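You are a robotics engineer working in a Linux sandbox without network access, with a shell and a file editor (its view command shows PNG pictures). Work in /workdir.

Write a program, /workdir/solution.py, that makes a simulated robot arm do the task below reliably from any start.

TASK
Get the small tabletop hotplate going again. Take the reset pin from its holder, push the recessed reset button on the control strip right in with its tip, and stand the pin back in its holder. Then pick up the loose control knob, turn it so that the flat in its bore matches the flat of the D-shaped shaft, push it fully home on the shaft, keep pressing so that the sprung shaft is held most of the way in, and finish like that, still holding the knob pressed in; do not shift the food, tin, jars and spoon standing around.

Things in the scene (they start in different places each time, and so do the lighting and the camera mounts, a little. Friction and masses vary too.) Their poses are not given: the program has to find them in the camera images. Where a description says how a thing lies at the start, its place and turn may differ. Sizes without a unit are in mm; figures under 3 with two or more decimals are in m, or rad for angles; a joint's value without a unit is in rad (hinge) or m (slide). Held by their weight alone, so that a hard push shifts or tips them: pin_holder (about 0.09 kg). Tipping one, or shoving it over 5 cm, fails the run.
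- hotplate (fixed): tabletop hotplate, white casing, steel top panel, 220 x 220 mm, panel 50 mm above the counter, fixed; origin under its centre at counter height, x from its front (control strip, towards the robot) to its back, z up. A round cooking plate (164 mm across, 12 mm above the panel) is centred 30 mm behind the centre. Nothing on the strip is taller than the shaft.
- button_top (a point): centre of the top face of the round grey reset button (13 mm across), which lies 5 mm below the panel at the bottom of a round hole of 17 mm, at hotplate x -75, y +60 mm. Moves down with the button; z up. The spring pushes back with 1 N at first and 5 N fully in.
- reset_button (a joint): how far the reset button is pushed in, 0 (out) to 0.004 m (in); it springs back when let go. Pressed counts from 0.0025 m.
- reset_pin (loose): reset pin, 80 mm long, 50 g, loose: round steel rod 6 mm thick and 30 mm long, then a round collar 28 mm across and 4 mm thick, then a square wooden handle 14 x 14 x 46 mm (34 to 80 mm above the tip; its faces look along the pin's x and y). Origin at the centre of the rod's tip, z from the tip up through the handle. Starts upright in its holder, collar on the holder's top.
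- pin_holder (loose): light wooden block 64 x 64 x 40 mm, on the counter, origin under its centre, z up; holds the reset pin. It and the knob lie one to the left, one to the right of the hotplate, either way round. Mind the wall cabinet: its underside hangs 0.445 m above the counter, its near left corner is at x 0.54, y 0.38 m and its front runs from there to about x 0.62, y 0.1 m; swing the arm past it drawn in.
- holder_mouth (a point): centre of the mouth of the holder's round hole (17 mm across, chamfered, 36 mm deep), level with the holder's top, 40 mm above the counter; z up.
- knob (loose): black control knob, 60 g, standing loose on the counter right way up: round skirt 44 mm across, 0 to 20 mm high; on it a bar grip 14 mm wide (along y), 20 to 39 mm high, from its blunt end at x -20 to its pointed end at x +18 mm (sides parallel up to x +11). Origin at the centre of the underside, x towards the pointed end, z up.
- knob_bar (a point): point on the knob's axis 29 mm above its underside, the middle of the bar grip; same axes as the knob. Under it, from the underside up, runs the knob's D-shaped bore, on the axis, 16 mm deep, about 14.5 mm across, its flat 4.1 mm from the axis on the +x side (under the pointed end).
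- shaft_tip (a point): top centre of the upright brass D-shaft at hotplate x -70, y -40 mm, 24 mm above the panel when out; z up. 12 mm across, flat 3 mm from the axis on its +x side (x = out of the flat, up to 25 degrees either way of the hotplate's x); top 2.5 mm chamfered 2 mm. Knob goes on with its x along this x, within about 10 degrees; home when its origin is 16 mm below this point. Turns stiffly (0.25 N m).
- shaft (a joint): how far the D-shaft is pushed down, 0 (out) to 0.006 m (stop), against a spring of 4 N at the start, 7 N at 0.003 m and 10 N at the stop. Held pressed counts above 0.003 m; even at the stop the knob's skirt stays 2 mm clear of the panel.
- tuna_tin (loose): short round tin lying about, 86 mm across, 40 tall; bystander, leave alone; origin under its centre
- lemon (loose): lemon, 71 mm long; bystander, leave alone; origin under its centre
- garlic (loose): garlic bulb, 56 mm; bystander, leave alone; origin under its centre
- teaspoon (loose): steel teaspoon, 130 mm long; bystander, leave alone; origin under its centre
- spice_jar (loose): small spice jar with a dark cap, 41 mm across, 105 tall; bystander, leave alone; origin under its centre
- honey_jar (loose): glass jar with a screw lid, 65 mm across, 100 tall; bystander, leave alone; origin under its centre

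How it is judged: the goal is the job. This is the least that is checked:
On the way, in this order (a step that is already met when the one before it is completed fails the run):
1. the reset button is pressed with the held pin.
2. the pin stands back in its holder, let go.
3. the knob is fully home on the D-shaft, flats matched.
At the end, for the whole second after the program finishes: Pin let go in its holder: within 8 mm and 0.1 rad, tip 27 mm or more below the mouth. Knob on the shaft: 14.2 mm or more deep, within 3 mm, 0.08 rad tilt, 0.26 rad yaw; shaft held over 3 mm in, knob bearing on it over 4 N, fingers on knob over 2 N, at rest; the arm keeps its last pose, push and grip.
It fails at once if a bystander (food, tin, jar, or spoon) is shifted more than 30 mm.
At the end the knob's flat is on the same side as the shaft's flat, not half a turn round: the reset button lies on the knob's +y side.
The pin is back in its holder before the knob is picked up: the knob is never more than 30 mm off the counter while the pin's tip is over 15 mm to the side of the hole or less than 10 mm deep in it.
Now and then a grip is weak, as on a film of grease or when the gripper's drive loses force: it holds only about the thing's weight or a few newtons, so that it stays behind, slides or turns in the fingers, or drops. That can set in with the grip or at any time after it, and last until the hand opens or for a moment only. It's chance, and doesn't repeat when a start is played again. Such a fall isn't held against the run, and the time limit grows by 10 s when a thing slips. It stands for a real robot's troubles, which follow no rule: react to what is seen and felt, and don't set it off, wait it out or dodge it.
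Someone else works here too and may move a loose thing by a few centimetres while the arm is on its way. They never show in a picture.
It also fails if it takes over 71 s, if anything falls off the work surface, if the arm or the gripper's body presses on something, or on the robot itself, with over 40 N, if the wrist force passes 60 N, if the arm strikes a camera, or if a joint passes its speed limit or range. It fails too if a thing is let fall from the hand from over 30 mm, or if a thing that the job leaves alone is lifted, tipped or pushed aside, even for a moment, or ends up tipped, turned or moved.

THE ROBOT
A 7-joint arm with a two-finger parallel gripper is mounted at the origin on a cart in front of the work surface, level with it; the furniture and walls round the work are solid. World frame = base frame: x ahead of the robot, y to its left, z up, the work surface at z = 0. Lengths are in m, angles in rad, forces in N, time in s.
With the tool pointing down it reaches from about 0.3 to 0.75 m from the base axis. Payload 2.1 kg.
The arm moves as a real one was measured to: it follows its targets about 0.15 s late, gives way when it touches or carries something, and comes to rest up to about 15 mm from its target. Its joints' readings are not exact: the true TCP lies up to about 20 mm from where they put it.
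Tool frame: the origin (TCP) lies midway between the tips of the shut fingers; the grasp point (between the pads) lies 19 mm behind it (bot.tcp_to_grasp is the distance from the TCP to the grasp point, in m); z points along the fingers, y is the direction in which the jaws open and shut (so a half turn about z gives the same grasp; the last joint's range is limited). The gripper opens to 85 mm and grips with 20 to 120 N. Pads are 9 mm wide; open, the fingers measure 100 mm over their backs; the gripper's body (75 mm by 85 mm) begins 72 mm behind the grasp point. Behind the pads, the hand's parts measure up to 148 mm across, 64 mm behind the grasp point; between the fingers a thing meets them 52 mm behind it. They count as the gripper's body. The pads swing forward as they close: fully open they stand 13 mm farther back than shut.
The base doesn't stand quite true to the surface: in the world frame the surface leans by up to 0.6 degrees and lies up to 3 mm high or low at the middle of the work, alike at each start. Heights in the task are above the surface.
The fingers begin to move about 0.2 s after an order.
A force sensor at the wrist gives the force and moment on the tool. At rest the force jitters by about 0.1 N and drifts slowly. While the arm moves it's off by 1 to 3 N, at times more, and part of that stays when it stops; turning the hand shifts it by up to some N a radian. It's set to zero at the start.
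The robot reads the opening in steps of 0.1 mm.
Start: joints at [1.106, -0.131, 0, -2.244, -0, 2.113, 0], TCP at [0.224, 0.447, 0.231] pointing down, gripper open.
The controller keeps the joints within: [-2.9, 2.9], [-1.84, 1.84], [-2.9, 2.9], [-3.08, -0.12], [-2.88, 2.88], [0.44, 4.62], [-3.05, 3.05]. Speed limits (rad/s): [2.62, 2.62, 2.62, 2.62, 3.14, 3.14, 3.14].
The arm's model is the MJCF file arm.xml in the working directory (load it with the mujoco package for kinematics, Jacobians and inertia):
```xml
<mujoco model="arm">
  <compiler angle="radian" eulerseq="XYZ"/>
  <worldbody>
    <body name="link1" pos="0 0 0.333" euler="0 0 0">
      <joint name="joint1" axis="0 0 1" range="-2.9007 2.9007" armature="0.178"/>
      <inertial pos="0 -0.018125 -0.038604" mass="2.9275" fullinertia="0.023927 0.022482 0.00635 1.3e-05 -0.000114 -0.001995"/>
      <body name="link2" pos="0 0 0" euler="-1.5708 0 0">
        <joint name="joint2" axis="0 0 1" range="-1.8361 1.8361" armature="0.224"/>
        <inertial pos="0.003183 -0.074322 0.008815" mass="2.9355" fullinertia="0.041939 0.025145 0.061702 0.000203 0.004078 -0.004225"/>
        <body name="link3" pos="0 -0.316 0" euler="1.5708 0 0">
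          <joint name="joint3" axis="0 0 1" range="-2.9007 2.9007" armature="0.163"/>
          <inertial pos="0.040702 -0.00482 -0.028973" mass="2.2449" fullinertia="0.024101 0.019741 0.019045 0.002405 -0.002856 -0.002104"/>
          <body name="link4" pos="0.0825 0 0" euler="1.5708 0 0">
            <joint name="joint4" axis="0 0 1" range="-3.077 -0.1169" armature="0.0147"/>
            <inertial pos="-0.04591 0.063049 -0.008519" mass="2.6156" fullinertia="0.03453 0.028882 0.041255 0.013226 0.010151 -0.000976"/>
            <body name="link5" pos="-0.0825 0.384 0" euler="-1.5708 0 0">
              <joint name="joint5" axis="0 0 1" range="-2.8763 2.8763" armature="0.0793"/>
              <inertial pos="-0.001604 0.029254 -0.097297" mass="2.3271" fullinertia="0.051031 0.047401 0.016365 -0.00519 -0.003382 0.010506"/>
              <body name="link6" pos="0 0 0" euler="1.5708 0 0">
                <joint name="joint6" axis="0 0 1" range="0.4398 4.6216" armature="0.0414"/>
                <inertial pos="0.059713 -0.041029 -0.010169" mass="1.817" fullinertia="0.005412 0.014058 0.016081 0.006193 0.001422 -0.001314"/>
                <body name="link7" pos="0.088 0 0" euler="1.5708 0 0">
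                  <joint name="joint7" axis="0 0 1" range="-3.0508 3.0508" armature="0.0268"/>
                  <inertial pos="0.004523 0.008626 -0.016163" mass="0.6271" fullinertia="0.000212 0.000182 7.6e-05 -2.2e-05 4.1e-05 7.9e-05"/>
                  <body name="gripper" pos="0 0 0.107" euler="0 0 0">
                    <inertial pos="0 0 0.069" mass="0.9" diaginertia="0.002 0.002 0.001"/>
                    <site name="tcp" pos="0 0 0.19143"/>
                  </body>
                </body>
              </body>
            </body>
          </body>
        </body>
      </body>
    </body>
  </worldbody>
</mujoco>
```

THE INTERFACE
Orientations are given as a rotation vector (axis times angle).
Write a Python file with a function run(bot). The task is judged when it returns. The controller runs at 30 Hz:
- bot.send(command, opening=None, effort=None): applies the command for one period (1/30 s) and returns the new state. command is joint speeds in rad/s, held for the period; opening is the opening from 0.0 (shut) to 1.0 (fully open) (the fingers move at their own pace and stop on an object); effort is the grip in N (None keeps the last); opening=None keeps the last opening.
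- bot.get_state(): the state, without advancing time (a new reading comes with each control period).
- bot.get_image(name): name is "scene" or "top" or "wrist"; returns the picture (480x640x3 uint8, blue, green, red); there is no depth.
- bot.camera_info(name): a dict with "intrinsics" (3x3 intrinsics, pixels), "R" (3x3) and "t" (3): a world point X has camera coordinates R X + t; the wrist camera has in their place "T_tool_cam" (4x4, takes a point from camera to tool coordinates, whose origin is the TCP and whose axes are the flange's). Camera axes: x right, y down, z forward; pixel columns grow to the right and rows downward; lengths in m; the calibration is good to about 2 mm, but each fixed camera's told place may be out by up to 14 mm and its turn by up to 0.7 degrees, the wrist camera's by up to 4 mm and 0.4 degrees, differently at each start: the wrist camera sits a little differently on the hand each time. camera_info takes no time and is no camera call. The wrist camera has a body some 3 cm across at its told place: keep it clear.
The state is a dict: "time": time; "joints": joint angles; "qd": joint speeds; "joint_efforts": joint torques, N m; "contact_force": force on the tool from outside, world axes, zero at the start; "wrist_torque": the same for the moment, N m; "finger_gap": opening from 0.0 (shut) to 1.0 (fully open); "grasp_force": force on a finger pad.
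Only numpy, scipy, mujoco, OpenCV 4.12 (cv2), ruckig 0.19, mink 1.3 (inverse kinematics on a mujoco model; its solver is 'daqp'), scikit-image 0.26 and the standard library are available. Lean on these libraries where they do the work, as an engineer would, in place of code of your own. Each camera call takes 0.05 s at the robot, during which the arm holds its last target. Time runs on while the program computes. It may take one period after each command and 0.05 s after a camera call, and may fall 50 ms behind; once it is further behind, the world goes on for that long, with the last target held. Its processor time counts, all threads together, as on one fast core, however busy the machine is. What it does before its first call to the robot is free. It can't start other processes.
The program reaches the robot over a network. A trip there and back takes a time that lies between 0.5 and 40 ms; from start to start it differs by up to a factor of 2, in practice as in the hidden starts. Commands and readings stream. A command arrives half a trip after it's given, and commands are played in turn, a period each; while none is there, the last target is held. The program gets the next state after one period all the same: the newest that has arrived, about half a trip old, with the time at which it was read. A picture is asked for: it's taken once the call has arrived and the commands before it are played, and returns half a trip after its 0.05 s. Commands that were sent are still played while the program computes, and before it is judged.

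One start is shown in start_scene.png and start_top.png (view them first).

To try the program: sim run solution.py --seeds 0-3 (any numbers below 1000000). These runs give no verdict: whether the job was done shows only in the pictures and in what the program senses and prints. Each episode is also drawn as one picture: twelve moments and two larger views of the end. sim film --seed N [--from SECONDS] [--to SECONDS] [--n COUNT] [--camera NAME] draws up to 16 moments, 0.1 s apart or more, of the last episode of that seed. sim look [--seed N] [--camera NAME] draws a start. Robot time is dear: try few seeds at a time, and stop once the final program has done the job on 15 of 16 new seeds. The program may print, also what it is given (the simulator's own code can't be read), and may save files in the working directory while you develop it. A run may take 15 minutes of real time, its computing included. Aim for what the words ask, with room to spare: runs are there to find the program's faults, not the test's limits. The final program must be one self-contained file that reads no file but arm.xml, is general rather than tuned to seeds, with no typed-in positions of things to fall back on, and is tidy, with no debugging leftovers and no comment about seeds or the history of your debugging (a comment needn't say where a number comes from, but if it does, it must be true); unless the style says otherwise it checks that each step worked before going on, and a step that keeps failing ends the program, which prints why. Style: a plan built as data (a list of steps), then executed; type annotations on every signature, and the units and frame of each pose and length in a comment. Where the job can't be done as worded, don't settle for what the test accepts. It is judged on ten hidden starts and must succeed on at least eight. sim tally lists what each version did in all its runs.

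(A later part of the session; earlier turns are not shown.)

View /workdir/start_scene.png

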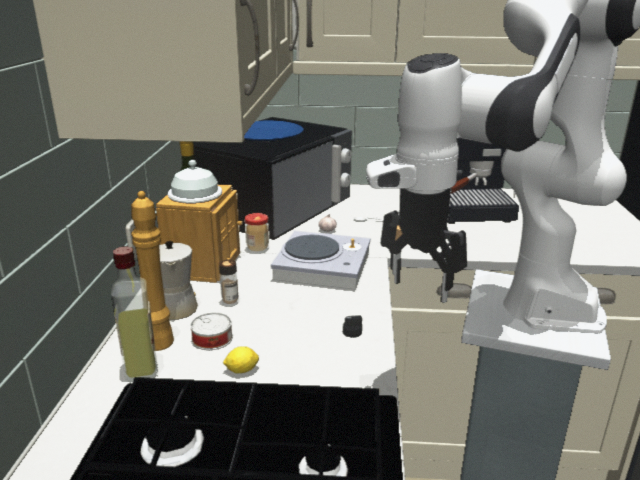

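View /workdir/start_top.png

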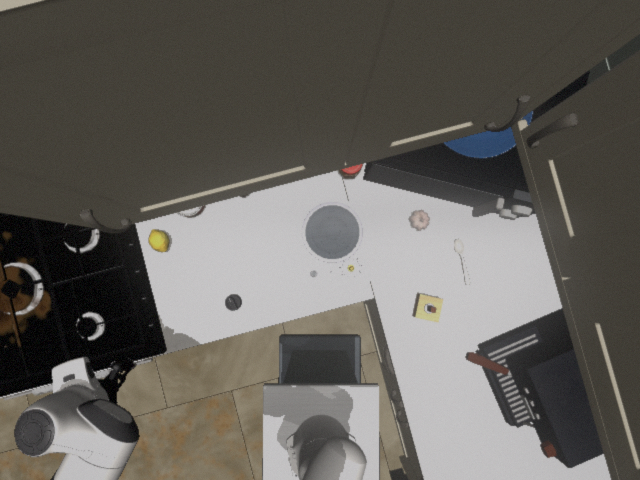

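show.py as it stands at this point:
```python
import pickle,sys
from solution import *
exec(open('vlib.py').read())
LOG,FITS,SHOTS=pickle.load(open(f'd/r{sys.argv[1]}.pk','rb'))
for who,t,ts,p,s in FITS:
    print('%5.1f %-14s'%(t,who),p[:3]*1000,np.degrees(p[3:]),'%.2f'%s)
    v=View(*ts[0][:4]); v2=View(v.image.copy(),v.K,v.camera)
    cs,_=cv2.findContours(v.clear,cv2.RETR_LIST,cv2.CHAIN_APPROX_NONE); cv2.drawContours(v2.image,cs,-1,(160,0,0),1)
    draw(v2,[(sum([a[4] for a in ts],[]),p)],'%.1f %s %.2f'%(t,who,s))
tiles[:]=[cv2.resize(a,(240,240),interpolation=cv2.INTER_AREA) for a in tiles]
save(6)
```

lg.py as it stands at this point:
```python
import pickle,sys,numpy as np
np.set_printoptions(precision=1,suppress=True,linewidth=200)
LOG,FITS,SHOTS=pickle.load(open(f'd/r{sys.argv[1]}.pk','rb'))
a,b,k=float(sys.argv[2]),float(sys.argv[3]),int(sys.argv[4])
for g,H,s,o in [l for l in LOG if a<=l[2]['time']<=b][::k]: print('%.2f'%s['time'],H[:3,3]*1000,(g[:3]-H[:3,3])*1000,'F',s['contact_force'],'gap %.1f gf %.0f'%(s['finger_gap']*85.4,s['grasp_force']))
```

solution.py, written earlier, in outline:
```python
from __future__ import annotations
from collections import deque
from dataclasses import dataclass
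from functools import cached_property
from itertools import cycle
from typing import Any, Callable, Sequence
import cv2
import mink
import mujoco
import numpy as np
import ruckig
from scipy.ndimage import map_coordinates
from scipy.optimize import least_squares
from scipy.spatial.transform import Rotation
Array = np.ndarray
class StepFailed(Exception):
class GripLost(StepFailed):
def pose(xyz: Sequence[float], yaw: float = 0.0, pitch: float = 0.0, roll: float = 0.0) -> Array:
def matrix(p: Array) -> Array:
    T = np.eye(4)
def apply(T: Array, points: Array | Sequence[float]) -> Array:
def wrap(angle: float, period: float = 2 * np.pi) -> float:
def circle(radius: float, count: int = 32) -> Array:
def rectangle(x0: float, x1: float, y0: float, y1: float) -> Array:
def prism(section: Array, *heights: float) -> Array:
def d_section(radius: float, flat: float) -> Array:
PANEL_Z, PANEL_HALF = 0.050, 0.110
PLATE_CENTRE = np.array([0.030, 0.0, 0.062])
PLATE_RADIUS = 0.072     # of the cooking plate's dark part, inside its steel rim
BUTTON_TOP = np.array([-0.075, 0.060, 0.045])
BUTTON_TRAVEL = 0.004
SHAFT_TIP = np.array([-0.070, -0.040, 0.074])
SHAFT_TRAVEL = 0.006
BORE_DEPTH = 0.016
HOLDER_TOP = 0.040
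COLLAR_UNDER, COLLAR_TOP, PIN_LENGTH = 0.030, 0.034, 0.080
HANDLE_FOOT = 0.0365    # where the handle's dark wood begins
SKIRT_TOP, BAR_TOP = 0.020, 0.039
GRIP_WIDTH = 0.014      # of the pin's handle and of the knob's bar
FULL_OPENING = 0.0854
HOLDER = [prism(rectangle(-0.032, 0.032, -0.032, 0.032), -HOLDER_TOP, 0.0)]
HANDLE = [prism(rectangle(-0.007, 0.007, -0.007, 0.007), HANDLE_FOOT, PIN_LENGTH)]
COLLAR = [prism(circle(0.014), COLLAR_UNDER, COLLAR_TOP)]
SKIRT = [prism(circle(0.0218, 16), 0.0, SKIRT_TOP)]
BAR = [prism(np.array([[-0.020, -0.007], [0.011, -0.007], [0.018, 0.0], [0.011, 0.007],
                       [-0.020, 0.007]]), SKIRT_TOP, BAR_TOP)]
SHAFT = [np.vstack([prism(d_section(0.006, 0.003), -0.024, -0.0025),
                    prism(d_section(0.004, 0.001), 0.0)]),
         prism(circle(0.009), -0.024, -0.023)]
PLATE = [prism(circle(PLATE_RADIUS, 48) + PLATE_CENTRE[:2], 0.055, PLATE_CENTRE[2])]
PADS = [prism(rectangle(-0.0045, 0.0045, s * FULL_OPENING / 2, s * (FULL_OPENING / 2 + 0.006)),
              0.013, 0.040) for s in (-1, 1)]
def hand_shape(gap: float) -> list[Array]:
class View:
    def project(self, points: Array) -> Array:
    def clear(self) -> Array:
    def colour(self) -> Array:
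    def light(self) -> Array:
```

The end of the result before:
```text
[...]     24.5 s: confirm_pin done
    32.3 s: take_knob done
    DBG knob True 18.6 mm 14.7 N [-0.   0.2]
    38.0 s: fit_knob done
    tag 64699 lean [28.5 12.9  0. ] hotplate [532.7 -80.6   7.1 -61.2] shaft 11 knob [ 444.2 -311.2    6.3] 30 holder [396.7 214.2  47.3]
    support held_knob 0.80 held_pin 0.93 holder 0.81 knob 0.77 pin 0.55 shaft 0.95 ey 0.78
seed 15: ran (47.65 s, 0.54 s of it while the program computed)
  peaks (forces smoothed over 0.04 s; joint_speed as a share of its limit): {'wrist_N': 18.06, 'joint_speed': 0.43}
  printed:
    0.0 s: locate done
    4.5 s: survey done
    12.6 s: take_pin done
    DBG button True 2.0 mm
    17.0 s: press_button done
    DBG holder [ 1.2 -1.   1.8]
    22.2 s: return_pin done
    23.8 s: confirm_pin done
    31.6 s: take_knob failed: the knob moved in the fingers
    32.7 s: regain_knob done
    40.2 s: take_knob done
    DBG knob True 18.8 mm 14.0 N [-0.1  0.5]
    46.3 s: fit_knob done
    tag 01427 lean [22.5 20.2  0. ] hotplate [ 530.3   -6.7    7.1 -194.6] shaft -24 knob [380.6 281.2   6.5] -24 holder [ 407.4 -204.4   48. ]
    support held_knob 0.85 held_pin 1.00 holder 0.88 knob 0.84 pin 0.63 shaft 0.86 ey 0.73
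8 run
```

```bash
cd /workdir; python show.py 55389 | head -18; python -c "
import cv2; a=cv2.imread('m.png'); cv2.imwrite('m2.png',a[:720])"; python show.py 01427 | tail -34;  python -c "
import cv2; a=cv2.imread('m.png'); cv2.imwrite('m3.png',a[-1200:])"; python show.py 11756 | sed -n 14,28p;python -c "
import cv2; a=cv2.imread('m.png'); cv2.imwrite('m.png',a[480:1200])"; python lg.py 01427 29.5 33 3
```

View /workdir/m2.png

View /workdir/m3.png

View /workdir/m.png

```text
  2.1 survey         [ 3.8 -2.5 -3.6] [0. 0. 0.] 0.51
  2.1 see_shaft      [524.1 -22.2  74. ] [5.3 0.  0. ] 0.87
  3.2 see_shaft      [519.  -22.1  74. ] [-2.8  0.   0. ] 0.67
  3.2 survey         [577.1  33.5  16.7] [10.9  0.   0. ] 0.83
  3.2 survey         [578.9  31.4  13.1] [10.6 -0.6 -1.6] 0.86
  4.3 see_shaft      [515.1 -16.4  87.3] [6. 0. 0.] 0.98
  6.2 see_holder     [ 377.4 -248.7   53.8] [-20.5   0.    0. ] 0.99
  6.2 see_pin        [ 376.3 -248.6   23.8] [-21.   0.   0.] 0.75
  7.4 see_holder     [ 378.4 -247.3   53.7] [-20.4   0.    0. ] 1.00
  7.4 see_pin        [ 377.6 -246.8   23.7] [-26.8   0.    0. ] 0.88
  9.7 see_holder     [ 379.1 -246.8   53.9] [-20.3   0.    0. ] 0.88
  9.7 see_pin        [ 378.1 -246.1   23.9] [-29.8   0.    0. ] 0.68
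 13.0 see_held_pin   [ -1.2   0.  -28.4] [0. 0. 0.] 0.86
 16.2 see_holder     [ 377.5 -248.5   53.7] [-20.4   0.    0. ] 0.99
 16.2 see_pin        [ 379.2 -247.7   23.7] [-22.8   0.    0. ] 0.82
 17.4 see_holder     [ 378.5 -247.2   53.8] [-20.3   0.    0. ] 0.98
 17.4 see_pin        [ 380.  -245.8   23.8] [-28.6   0.    0. ] 0.83
 19.7 see_holder     [ 379.3 -246.8   53.8] [-20.3   0.    0. ] 0.89
  7.3 see_pin        [ 406.8 -203.9   17.8] [6.9 0.  0. ] 0.74
  9.5 see_holder     [ 408.  -203.8   47.9] [15.2  0.   0. ] 0.92
  9.5 see_pin        [ 407.  -203.7   17.9] [4.5 0.  0. ] 0.64
 12.6 see_held_pin   [ -1.3   0.  -35.3] [0. 0. 0.] 1.00
 14.7 see_held_pin   [ -1.3   0.  -35.3] [0. 0. 0.] 1.00
 14.7 see_shaft      [454.1 -31.2  80.1] [-21.9   0.    0. ] 0.99
 17.0 see_held_pin   [ -1.3   0.  -35.4] [0. 0. 0.] 1.00
 19.1 see_held_pin   [ -1.3   0.  -35.3] [0. 0. 0.] 1.00
 19.1 see_holder     [ 407.5 -204.4   47.9] [15.  0.  0.] 0.88
 20.2 see_held_pin   [ -1.3   0.  -35.3] [0. 0. 0.] 1.00
 20.2 see_holder     [ 407.5 -203.9   47.5] [15.1  0.   0. ] 0.95
 21.7 see_held_pin   [ -1.3   0.  -35.3] [0. 0. 0.] 1.00
 21.7 see_holder     [ 407.8 -203.7   47.8] [15.2  0.   0. ] 0.94
 23.8 see_holder     [ 407.4 -204.4   48. ] [15.1  0.   0. ] 0.93
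 23.8 see_pin        [ 409.4 -205.1   18. ] [2.2 0.  0. ] 0.63
 26.0 see_knob       [380.1 280.4   7. ] [0. 0. 0.] 0.94
 26.0 see_knob       [380.1 280.4   7.1] [-22.   0.   0.] 0.94
 27.2 see_knob       [379.9 281.1   6.1] [0. 0. 0.] 0.89
 27.2 see_knob       [379.7 281.3   6.8] [-24.   0.   0.] 0.96
 28.9 see_knob       [380.  281.2   5.8] [0. 0. 0.] 0.86
 28.9 see_knob       [379.7 281.5   7.2] [-22.   0.   0.] 0.87
 30.9 see_held_knob  [ -0.5  -0.1 -21.3] [0. 0. 0.] 0.87
 31.6 see_held_knob  [ -0.1  -0.2 -27.4] [0. 0. 0.] 0.86
 34.6 see_knob       [380.9 280.1   7.2] [0. 0. 0.] 0.91
 34.6 see_knob       [380.8 280.1   7.6] [-24.   0.   0.] 0.97
 35.8 see_knob       [380.5 280.9   6.2] [0. 0. 0.] 0.88
 35.8 see_knob       [380.4 281.    6.9] [-24.   0.   0.] 0.92
 37.4 see_knob       [380.7 281.    5.7] [0. 0. 0.] 0.84
 37.4 see_knob       [380.6 281.2   6.5] [-24.   0.   0.] 0.95
 39.5 see_held_knob  [ -0.2  -0.  -21.4] [0. 0. 0.] 0.88
 40.2 see_held_knob  [ -0.1  -0.  -21.6] [0. 0. 0.] 0.85
 42.7 see_held_knob  [ -0.2   0.1 -21.6] [0. 0. 0.] 0.85
 42.7 see_shaft      [453.9 -32.4  81.1] [-33.4   0.    0. ] 0.86
 43.7 see_held_knob  [ -0.1   0.  -21.8] [0. 0. 0.] 0.85
 14.9 see_held_pin   [ -1.1   0.  -36. ] [0. 0. 0.] 1.00
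 14.9 see_shaft      [473.9 -49.3  80. ] [10.8  0.   0. ] 0.98
 17.3 see_held_pin   [ -1.1   0.  -36.1] [0. 0. 0.] 1.00
 19.4 see_held_pin   [ -1.1   0.  -36. ] [0. 0. 0.] 1.00
 19.4 see_holder     [420.4 299.   48. ] [-1.6  0.   0. ] 0.90
 20.5 see_held_pin   [ -1.1   0.  -36. ] [0. 0. 0.] 1.00
 20.5 see_holder     [420.1 299.2  47.7] [-1.4  0.   0. ] 0.94
 22.2 see_held_pin   [ -1.1   0.  -36. ] [0. 0. 0.] 1.00
 22.2 see_holder     [408.9 299.9  47.6] [-1.4  0.   0. ] 0.45
 23.4 see_held_pin   [ -1.1   0.  -36. ] [0. 0. 0.] 1.00
 23.4 see_holder     [420.7 299.1  48.2] [-1.6  0.   0. ] 0.90
 24.4 see_held_pin   [ -1.1   0.  -36. ] [0. 0. 0.] 1.00
 24.4 see_holder     [419.8 299.1  47.6] [-1.5  0.   0. ] 0.95
 26.2 see_held_pin   [ -1.1   0.  -36. ] [0. 0. 0.] 1.00
 26.2 see_holder     [419.8 299.6  47.7] [-1.4  0.   0. ] 0.92
29.52 [379.5 280.9  40.6] [-0.2  0.  -1.6] F [ 0.4 -2.5  0.4] gap 20.0 gf 0
29.62 [379.2 280.5  39.8] [ 0.1  0.4 -2.5] F [ 0.3 -2.7  0.7] gap 20.0 gf 0
29.73 [378.7 280.2  38.1] [ 0.6  0.8 -2.3] F [ 0.8 -2.6  0.7] gap 20.0 gf 0
29.82 [378.7 280.1  36.1] [ 0.6  0.9 -1.9] F [ 0.4 -2.3  0.8] gap 20.0 gf 0
29.93 [378.9 280.2  34.2] [ 0.4  0.7 -1.5] F [ 0.4 -2.2  0.5] gap 20.0 gf 0
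30.02 [379.  280.4  32.5] [ 0.2  0.6 -1.3] F [ 0.6 -1.9  0.9] gap 20.0 gf 0
30.12 [379.1 280.6  31. ] [ 0.2  0.4 -1.3] F [ 0.9 -2.2  0.6] gap 20.0 gf 0
30.23 [379.2 280.7  29.5] [ 0.1  0.3 -1.3] F [ 0.8 -2.2  0.5] gap 20.0 gf 0
30.32 [379.3 280.8  28. ] [ 0.   0.1 -1.3] F [-2.4 -4.2 13. ] gap 20.0 gf 7
30.43 [379.5 281.1  28.1] [ 0.  -0.   1.5] F [-0.3 -2.9  4.8] gap 20.0 gf 2
30.52 [379.5 281.1  28.3] [-0.  -0.   1.3] F [ 0.6 -2.3  0.5] gap 20.0 gf 0
30.62 [379.6 281.   29.1] [-0.1  0.   0.5] F [ 0.6 -2.4  0.6] gap 20.0 gf 0
30.73 [379.6 281.1  30.1] [-0.1 -0.  -0.5] F [ 0.4 -2.1  0.7] gap 10.9 gf 60
30.82 [379.5 280.9  30.2] [ 0.1  0.1 -0.6] F [ 1.  -2.1 -0.1] gap 10.9 gf 60
30.98 [379.3 280.8  29.9] [0.2 0.2 0.3] F [ 0.2 -2.5  2.8] gap 10.9 gf 61
31.08 [379.3 280.8  30.3] [0.2 0.3 4.2] F [ 0.9 -1.9 -0.8] gap 10.9 gf 60
31.18 [379.3 280.6  34. ] [0.2 0.4 7.2] F [ 0.8 -2.2 -0.9] gap 10.9 gf 60
31.28 [379.5 280.6  41.2] [-0.   0.5  5.1] F [ 1.2 -1.4  0.3] gap 13.7 gf 6
31.38 [379.6 280.6  47.3] [-0.1  0.5  0.2] F [ 1.  -2.5  0.5] gap 10.2 gf 65
31.48 [379.4 280.4  48.6] [ 0.2  0.6 -1. ] F [ 0.6 -2.  -0.6] gap 10.2 gf 65
31.64 [379.  280.2  47.5] [0.5 0.9 0.1] F [ 0.5 -2.3 -0.5] gap 10.2 gf 65
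31.74 [379.  280.2  46.9] [ 0.5  0.8 -0.9] F [ 0.5 -2.1 -0.4] gap 10.2 gf 65
31.84 [379.3 280.5  46.6] [ 0.2  0.6 -5.7] F [ 0.9 -2.   1. ] gap 10.2 gf 65
31.94 [379.3 280.7  42.7] [ 0.2  0.3 -6.6] F [ 0.6 -2.3  0.4] gap 10.2 gf 65
32.04 [378.9 280.7  36.2] [ 0.6  0.4 -4.2] F [ 0.7 -1.8 -0.2] gap 10.2 gf 65
32.14 [380.6 281.7  34.9] [-1.  -0.6 -3.8] F [ 0.2 -2.4  5.4] gap 10.2 gf 65
32.24 [380.7 281.7  34.9] [-0.1 -0.1 -0. ] F [-1.  -3.   7.8] gap 10.2 gf 66
32.34 [380.7 281.7  35.2] [-0.1 -0.  -0.3] F [ 0.8 -2.1 -0.3] gap 10.2 gf 65
32.44 [380.4 281.4  35.1] [ 0.1  0.2 -0.2] F [ 0.6 -2.1  0.2] gap 17.3 gf 0
32.54 [380.4 281.4  35.1] [ 0.1  0.2 -0.2] F [ 0.6 -2.   0.4] gap 32.3 gf 0
32.64 [380.4 281.4  35.1] [ 0.1  0.2 -0.2] F [ 0.6 -2.   0.6] gap 43.9 gf 0
32.74 [380.4 281.4  35.1] [ 0.1  0.2 -0.1] F [ 0.6 -2.   0.4] gap 44.0 gf 0
32.84 [380.4 281.4  35.1] [0.1 0.2 1.4] F [ 0.8 -1.9  0.6] gap 44.0 gf 0
32.94 [380.7 281.6  36.3] [-0.1  0.1  7.1] F [ 0.6 -2.  -0.4] gap 46.4 gf 0
```

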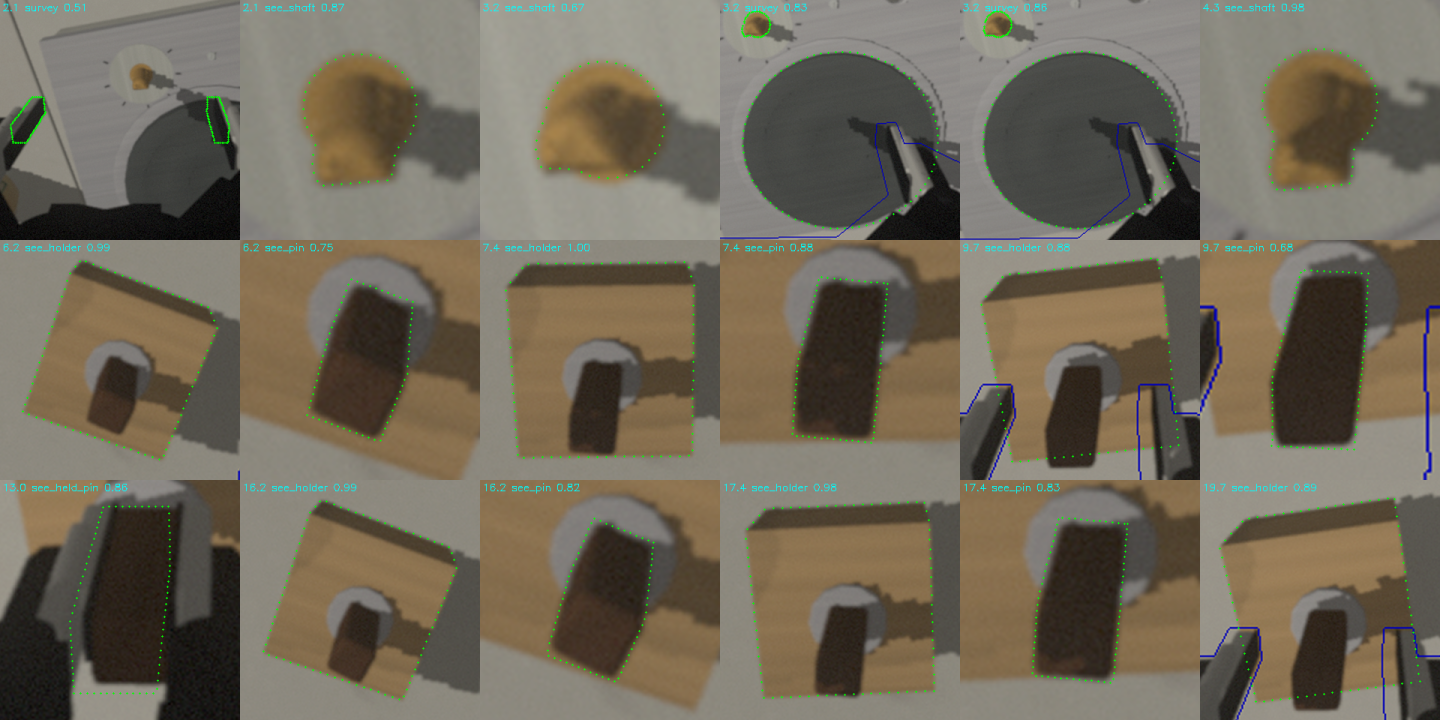

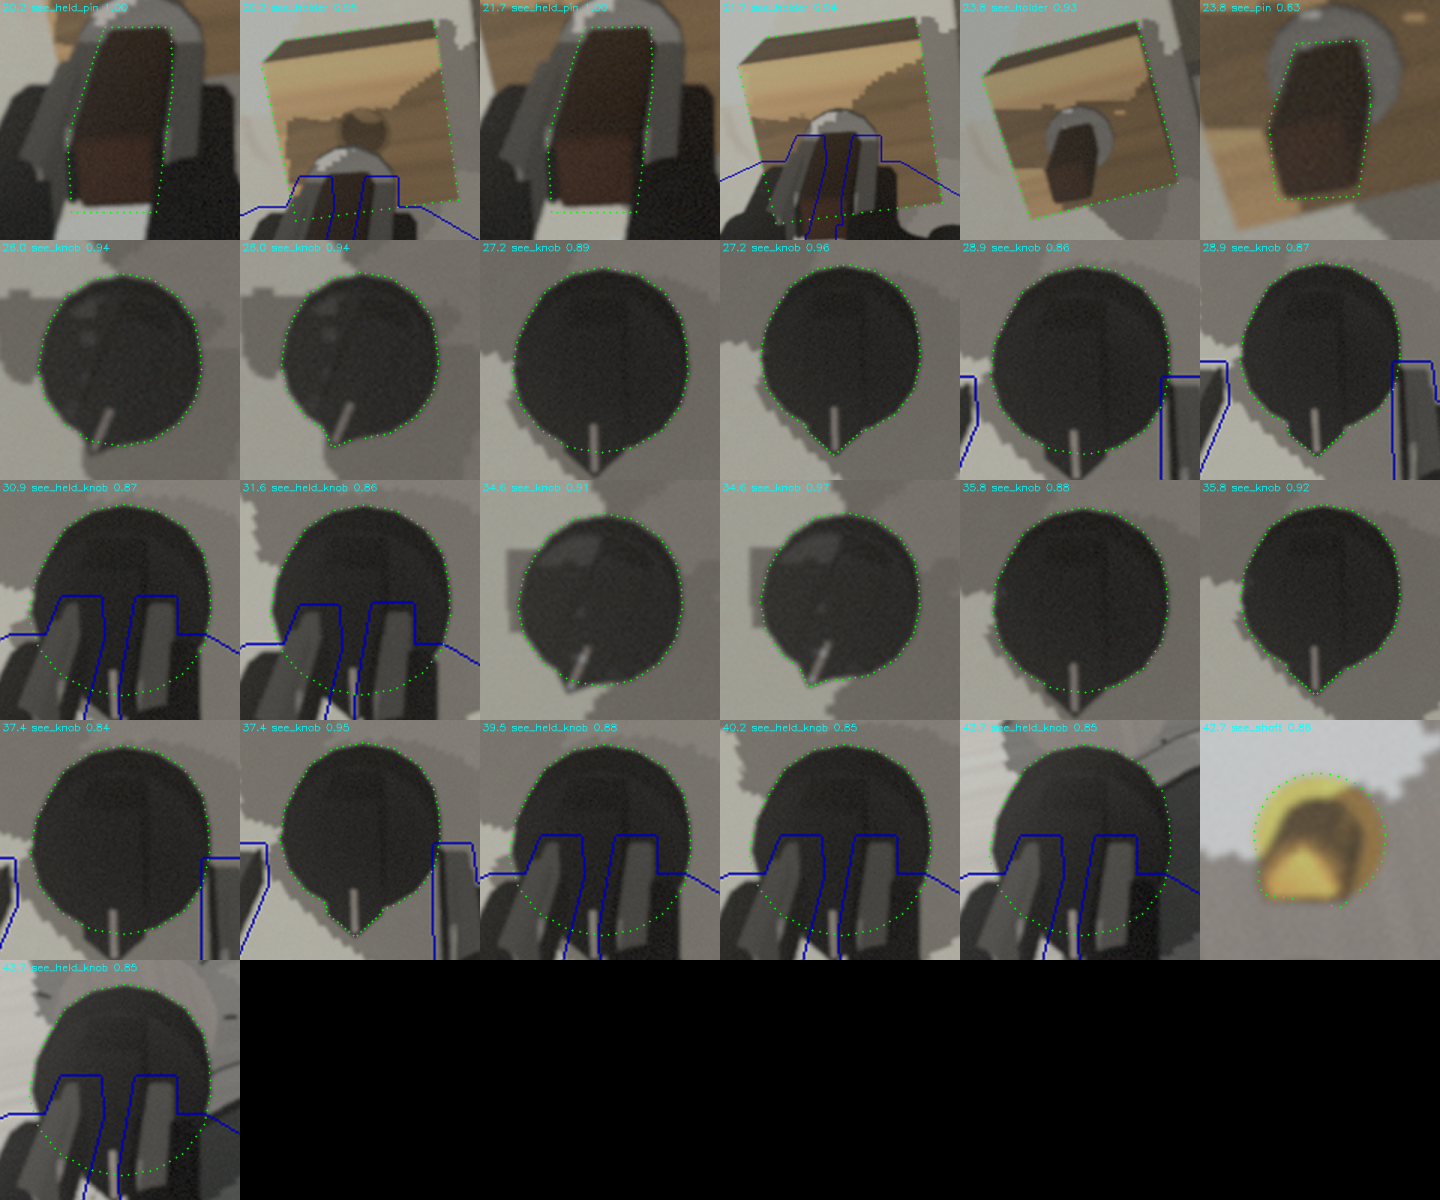

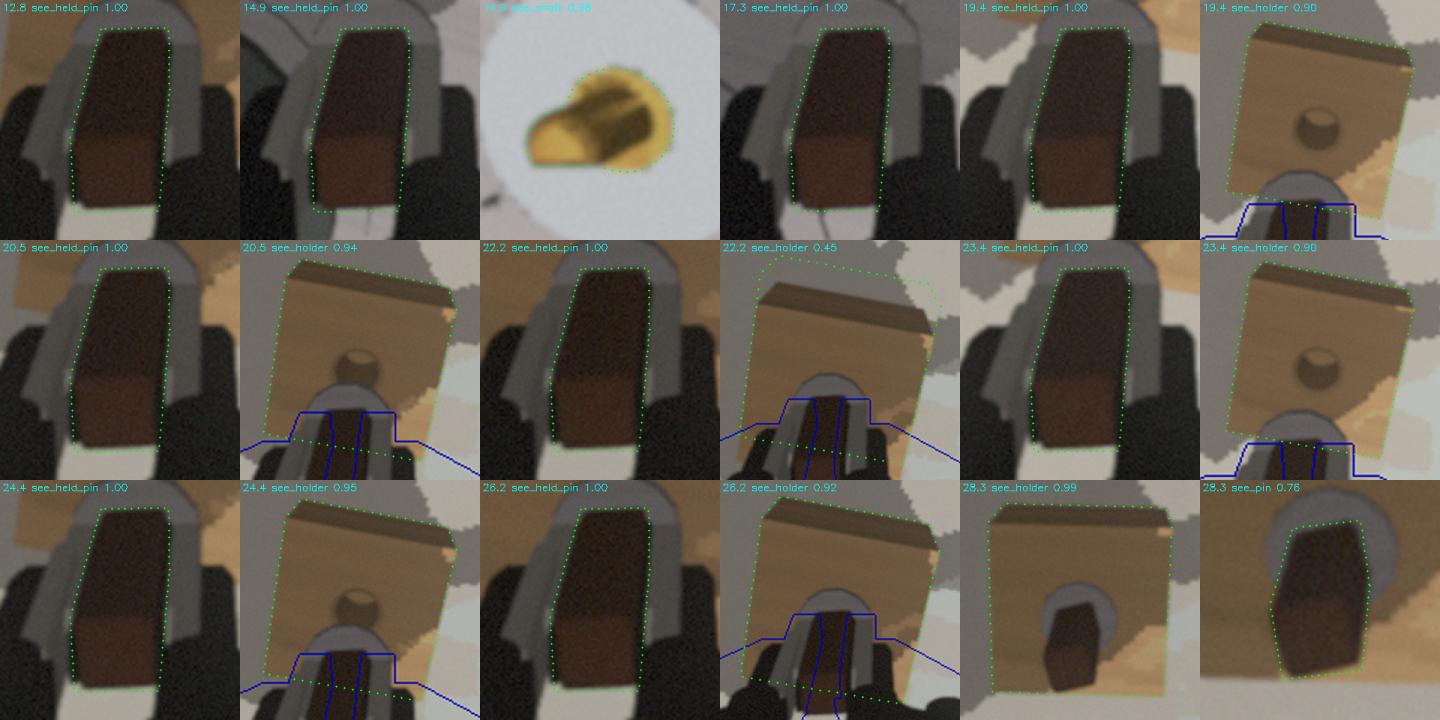

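```bash
cd /workdir; cat > vt10.py <<'E'
import pickle,sys,glob
from solution import *
exec(open('vlib.py').read())
FACE=[prism(rectangle(-0.0045,0.0045,s*FULL_OPENING/2,s*(FULL_OPENING/2+1e-5)),0.013,0.048) for s in (-1,1)]
keep=lambda p:p[:,2]<.042
for f in sorted(glob.glob('d/r*.pk')):
    LOG,FITS,SHOTS=pickle.load(open(f,'rb')); _,_,ts,p,s=FITS[0]; K,cam=ts[0][1:3]
    V=[View(sh[1],K,cam) for sh in SHOTS[1:] if sh[6]>.085][:6]; o=[]
    for v in V:
        t=Target(v,FACE,'dark',keep); r=fit([t],search(t,np.zeros(6),[0.]),(.004,.004,.004,0,0,0),(4,2,2)); o.append('%s %.2f'%(r[0][:3]*1000,r[1]))
    T=[Target(v,FACE,'dark',keep) for v in V[:2]]; r=fit(T,search(T[0],np.zeros(6),[0.]),(.004,.004,.004,0,0,0),(4,2,2))
    print(f[3:8],p[:3]*1000,'%.2f'%s,'| joint',r[0][:3]*1000,'%.2f'%r[1],'|',*o[:5])
    for i in (0,1):
        draw(V[0],[([FACE[i]],r[0])],f[3:8])
tiles[:]=[cv2.resize(a,(200,200),interpolation=cv2.INTER_AREA) for a in tiles]; save(8)
E
python vt10.py
python - <<'E'
import pickle,glob,numpy as np
for f in sorted(glob.glob('d/r*.pk')):
    LOG=pickle.load(open(f,'rb'))[0]; g=np.array([(l[2]['time'],l[2]['grasp_force'],l[3]) for l in LOG]); on=np.convolve(g[:,2]==0,np.ones(20))[:len(g)]>19.5
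    print(f,g[on&(g[:,1]<50)][:,:2].round(1).tolist())
E
```

View /workdir/m.png

```text
01427 [-0.1 -4.1  3.1] 0.98 | joint [-1.6 -4.3  2.6] 0.48 | [-1.6 -4.3  2.5] 0.47 [-1.6 -4.3  2.7] 0.49 [-1.7 -4.3  2.4] 0.51 [-0.2 -4.1  2.9] 0.60 [-0.3 -4.   3. ] 0.60
05797 [ 1.9  0.2 -0.8] 0.92 | joint [ 0.3 -0.1 -1.5] 0.53 | [ 0.2 -0.  -1.4] 0.48 [ 1.8  0.2 -1.2] 0.58 [ 0.3 -0.1 -1.7] 0.50 [ 0.3 -0.  -1.5] 0.53 [ 0.3 -0.  -1.5] 0.53
11756 [-0.2 -0.3 -2.6] 0.93 | joint [-1.6 -0.5 -3.2] 0.54 | [-1.6 -0.6 -3.2] 0.55 [-1.6 -0.5 -3.2] 0.54 [-1.6 -0.6 -3.2] 0.53 [-1.6 -0.6 -3.1] 0.54 [-1.6 -0.6 -3.2] 0.52
13625 [ 2.  -3.1  1.2] 0.87 | joint [ 0.6 -3.3  0.7] 0.53 | [ 0.5 -3.3  0.8] 0.52 [ 0.6 -3.3  0.7] 0.54 [ 0.6 -3.3  0.7] 0.52 [ 1.9 -3.1  1.2] 0.60 [ 1.8 -3.1  1.2] 0.60
15387 [0.6 0.8 3.6] 0.92 | joint [-0.9  0.5  2.7] 0.50 | [-1.   0.6  3. ] 0.48 [-0.9  0.5  2.6] 0.51 [-1.   0.5  2.9] 0.52 [-1.   0.5  2.7] 0.49 [-1.   0.5  2.8] 0.51
17627 [ 3.5  0.9 -0.6] 0.90 | joint [ 3.3  0.9 -1.1] 0.58 | [ 3.3  0.9 -1.1] 0.58 [ 3.3  0.9 -1.2] 0.58 [ 3.3  0.9 -1.1] 0.59 [ 3.2  0.9 -1.1] 0.58 [ 3.2  0.9 -1.1] 0.58
55389 [ 3.8 -2.5 -3.6] 0.51 | joint [-2.3  0.2  3. ] 0.43 | [-1.1  0.6  3.4] 0.45 [-2.3  0.2  3.2] 0.43 [-2.3  0.1  3. ] 0.43 [-1.2 -0.5  1.4] 0.49 [-1.2 -0.6  1.4] 0.52
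57401 [ 0.1 -0.4  2.6] 0.93 | joint [-1.2 -0.6  1.8] 0.54 | [-1.2 -0.6  1.9] 0.53 [-1.2 -0.6  1.5] 0.56 [-0.2 -0.3  2.2] 0.59 [-1.4 -0.5  1.9] 0.52 [-1.4 -0.5  1.9] 0.54
57622 [3.2 0.2 0.1] 0.87 | joint [ 3.   0.2 -0.3] 0.57 | [ 3.   0.2 -0.3] 0.56 [ 3.   0.3 -0.4] 0.58 [ 3.   0.2 -0.5] 0.57 [ 2.9  0.2 -0.2] 0.59 [ 2.9  0.2 -0.1] 0.59
64699 [ 2.1 -2.9  1.2] 0.91 | joint [ 0.7 -3.2  0.6] 0.52 | [ 0.6 -3.2  0.6] 0.50 [ 0.7 -3.2  0.6] 0.54 [ 0.6 -3.2  0.6] 0.54 [ 0.6 -3.1  0.7] 0.53 [ 0.6 -3.1  0.8] 0.55
69566 [-2.5  0.5 -1.2] 0.85 | joint [-2.7  0.5 -1.5] 0.57 | [-2.7  0.5 -1.5] 0.57 [-3.8  0.1 -2.6] 0.46 [-2.7  0.5 -1.5] 0.59 [-2.8  0.6 -1.5] 0.59 [-2.8  0.6 -1.4] 0.59
d/r01427.pk [[31.2, 17.0], [31.2, 9.7], [31.3, 5.7], [31.3, 32.3]]
d/r05797.pk []
d/r11756.pk []
d/r13625.pk []
d/r15387.pk []
d/r17627.pk []
d/r55389.pk []
d/r57401.pk []
d/r57622.pk []
d/r64699.pk []
d/r69566.pk [[29.1, 30.5], [29.1, 30.5], [29.2, 30.6], [29.2, 30.5], [29.2, 30.0], [29.3, 30.0], [29.3, 29.9], [29.3, 29.9], [29.4, 29.9], [29.4, 29.9], [29.4, 29.9], [29.5, 29.9], [29.5, 29.9], [29.5, 29.9], [29.6, 29.9], [29.6, 29.9], [29.6, 29.9], [29.7, 29.9], [29.7, 29.9], [29.7, 29.9], [29.8, 29.9], [29.8, 29.9], [29.8, 29.9], [29.9, 29.9], [29.9, 29.9], [29.9, 29.9], [30.0, 29.9], [30.0, 29.9], [30.0, 29.9], [30.1, 29.9], [30.1, 29.9], [30.1, 29.9], [30.2, 29.9], [30.2, 29.9], [30.2, 29.9], [30.3, 29.9], [30.3, 29.9], [30.3, 29.9], [30.4, 29.9], [30.4, 29.9], [30.4, 29.9], [30.5, 29.9], [30.5, 29.9], [30.5, 29.9], [30.6, 29.9], [30.6, 29.9], [30.6, 29.9], [30.7, 29.9], [30.7, 29.9], [30.7, 29.9], [30.8, 29.9], [30.8, 29.9], [30.8, 29.9], [30.9, 29.9], [30.9, 29.9], [30.9, 29.9], [31.0, 29.9], [31.0, 29.9], [31.0, 29.9], [31.1, 29.9], [31.1, 29.9], [31.1, 29.9], [31.2, 29.9], [31.2, 29.9], [31.2, 29.9], [31.3, 29.9], [31.4, 29.9], [31.4, 29.9], [31.4, 29.9], [31.4, 29.9], [31.5, 29.9], [31.5, 29.9], [31.6, 29.9], [31.6, 29.9], [31.6, 29.9], [31.6, 29.9], [31.7, 29.9], [31.7, 29.9], [31.8, 29.9], [31.8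, 29.9], [31.8, 29.9], [31.8, 29.9], [31.9, 29.9], [31.9, 29.9], [32.0, 29.9], [32.0, 29.9], [32.0, 29.9], [32.0, 29.9], [32.1, 29.9], [32.1, 29.9], [32.2, 29.9], [32.2, 29.9], [32.2, 29.9], [32.2, 29.9], [32.3, 29.9], [32.3, 29.9], [32.4, 29.9], [32.4, 29.9], [32.4, 29.9], [32.4, 29.9], [32.5, 29.9], [32.5, 29.9], [32.6, 29.9], [32.6, 29.9], [32.6, 29.9], [32.6, 29.9], [32.7, 29.9], [32.7, 29.9], [32.8, 29.9], [32.8, 29.9], [32.8, 29.9], [32.8, 29.9], [32.9, 29.9], [32.9, 29.9], [33.0, 29.9], [33.0, 29.9], [33.0, 29.9], [33.0, 29.9], [33.1, 29.9], [33.1, 29.9], [33.2, 29.9], [33.2, 29.9], [33.2, 29.9], [33.2, 29.9], [33.3, 30.3], [33.3, 30.3], [33.4, 30.0], [33.4, 29.9], [33.4, 29.9], [33.4, 29.9], [33.5, 29.9], [33.5, 29.9], [33.6, 30.0], [33.6, 30.0], [33.6, 30.1], [33.6, 30.1], [33.7, 30.1], [33.7, 30.2], [33.8, 30.2], [33.8, 30.1], [33.8, 30.1], [33.8, 30.1], [33.9, 31.2], [33.9, 30.2], [34.0, 30.1], [34.0, 30.1], [34.0, 30.1], [34.0, 30.1], [34.1, 30.1], [34.1, 30.0], [34.2, 29.9], [34.2, 29.9], [34.2, 29.9], [34.2, 29.9], [34.3, 29.9], [34.3, 30.0], [34.4, 30.0], [34.4, 30.0], [34.4, 30.0], [34.4, 29.9], [34.5, 29.9], [34.5, 29.9], [34.6, 29.9], [34.6, 29.9], [34.6, 29.9], [34.6, 29.9], [34.7, 29.9], [34.7, 29.9], [34.8, 29.9], [34.8, 29.9], [34.8, 29.9]]
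```

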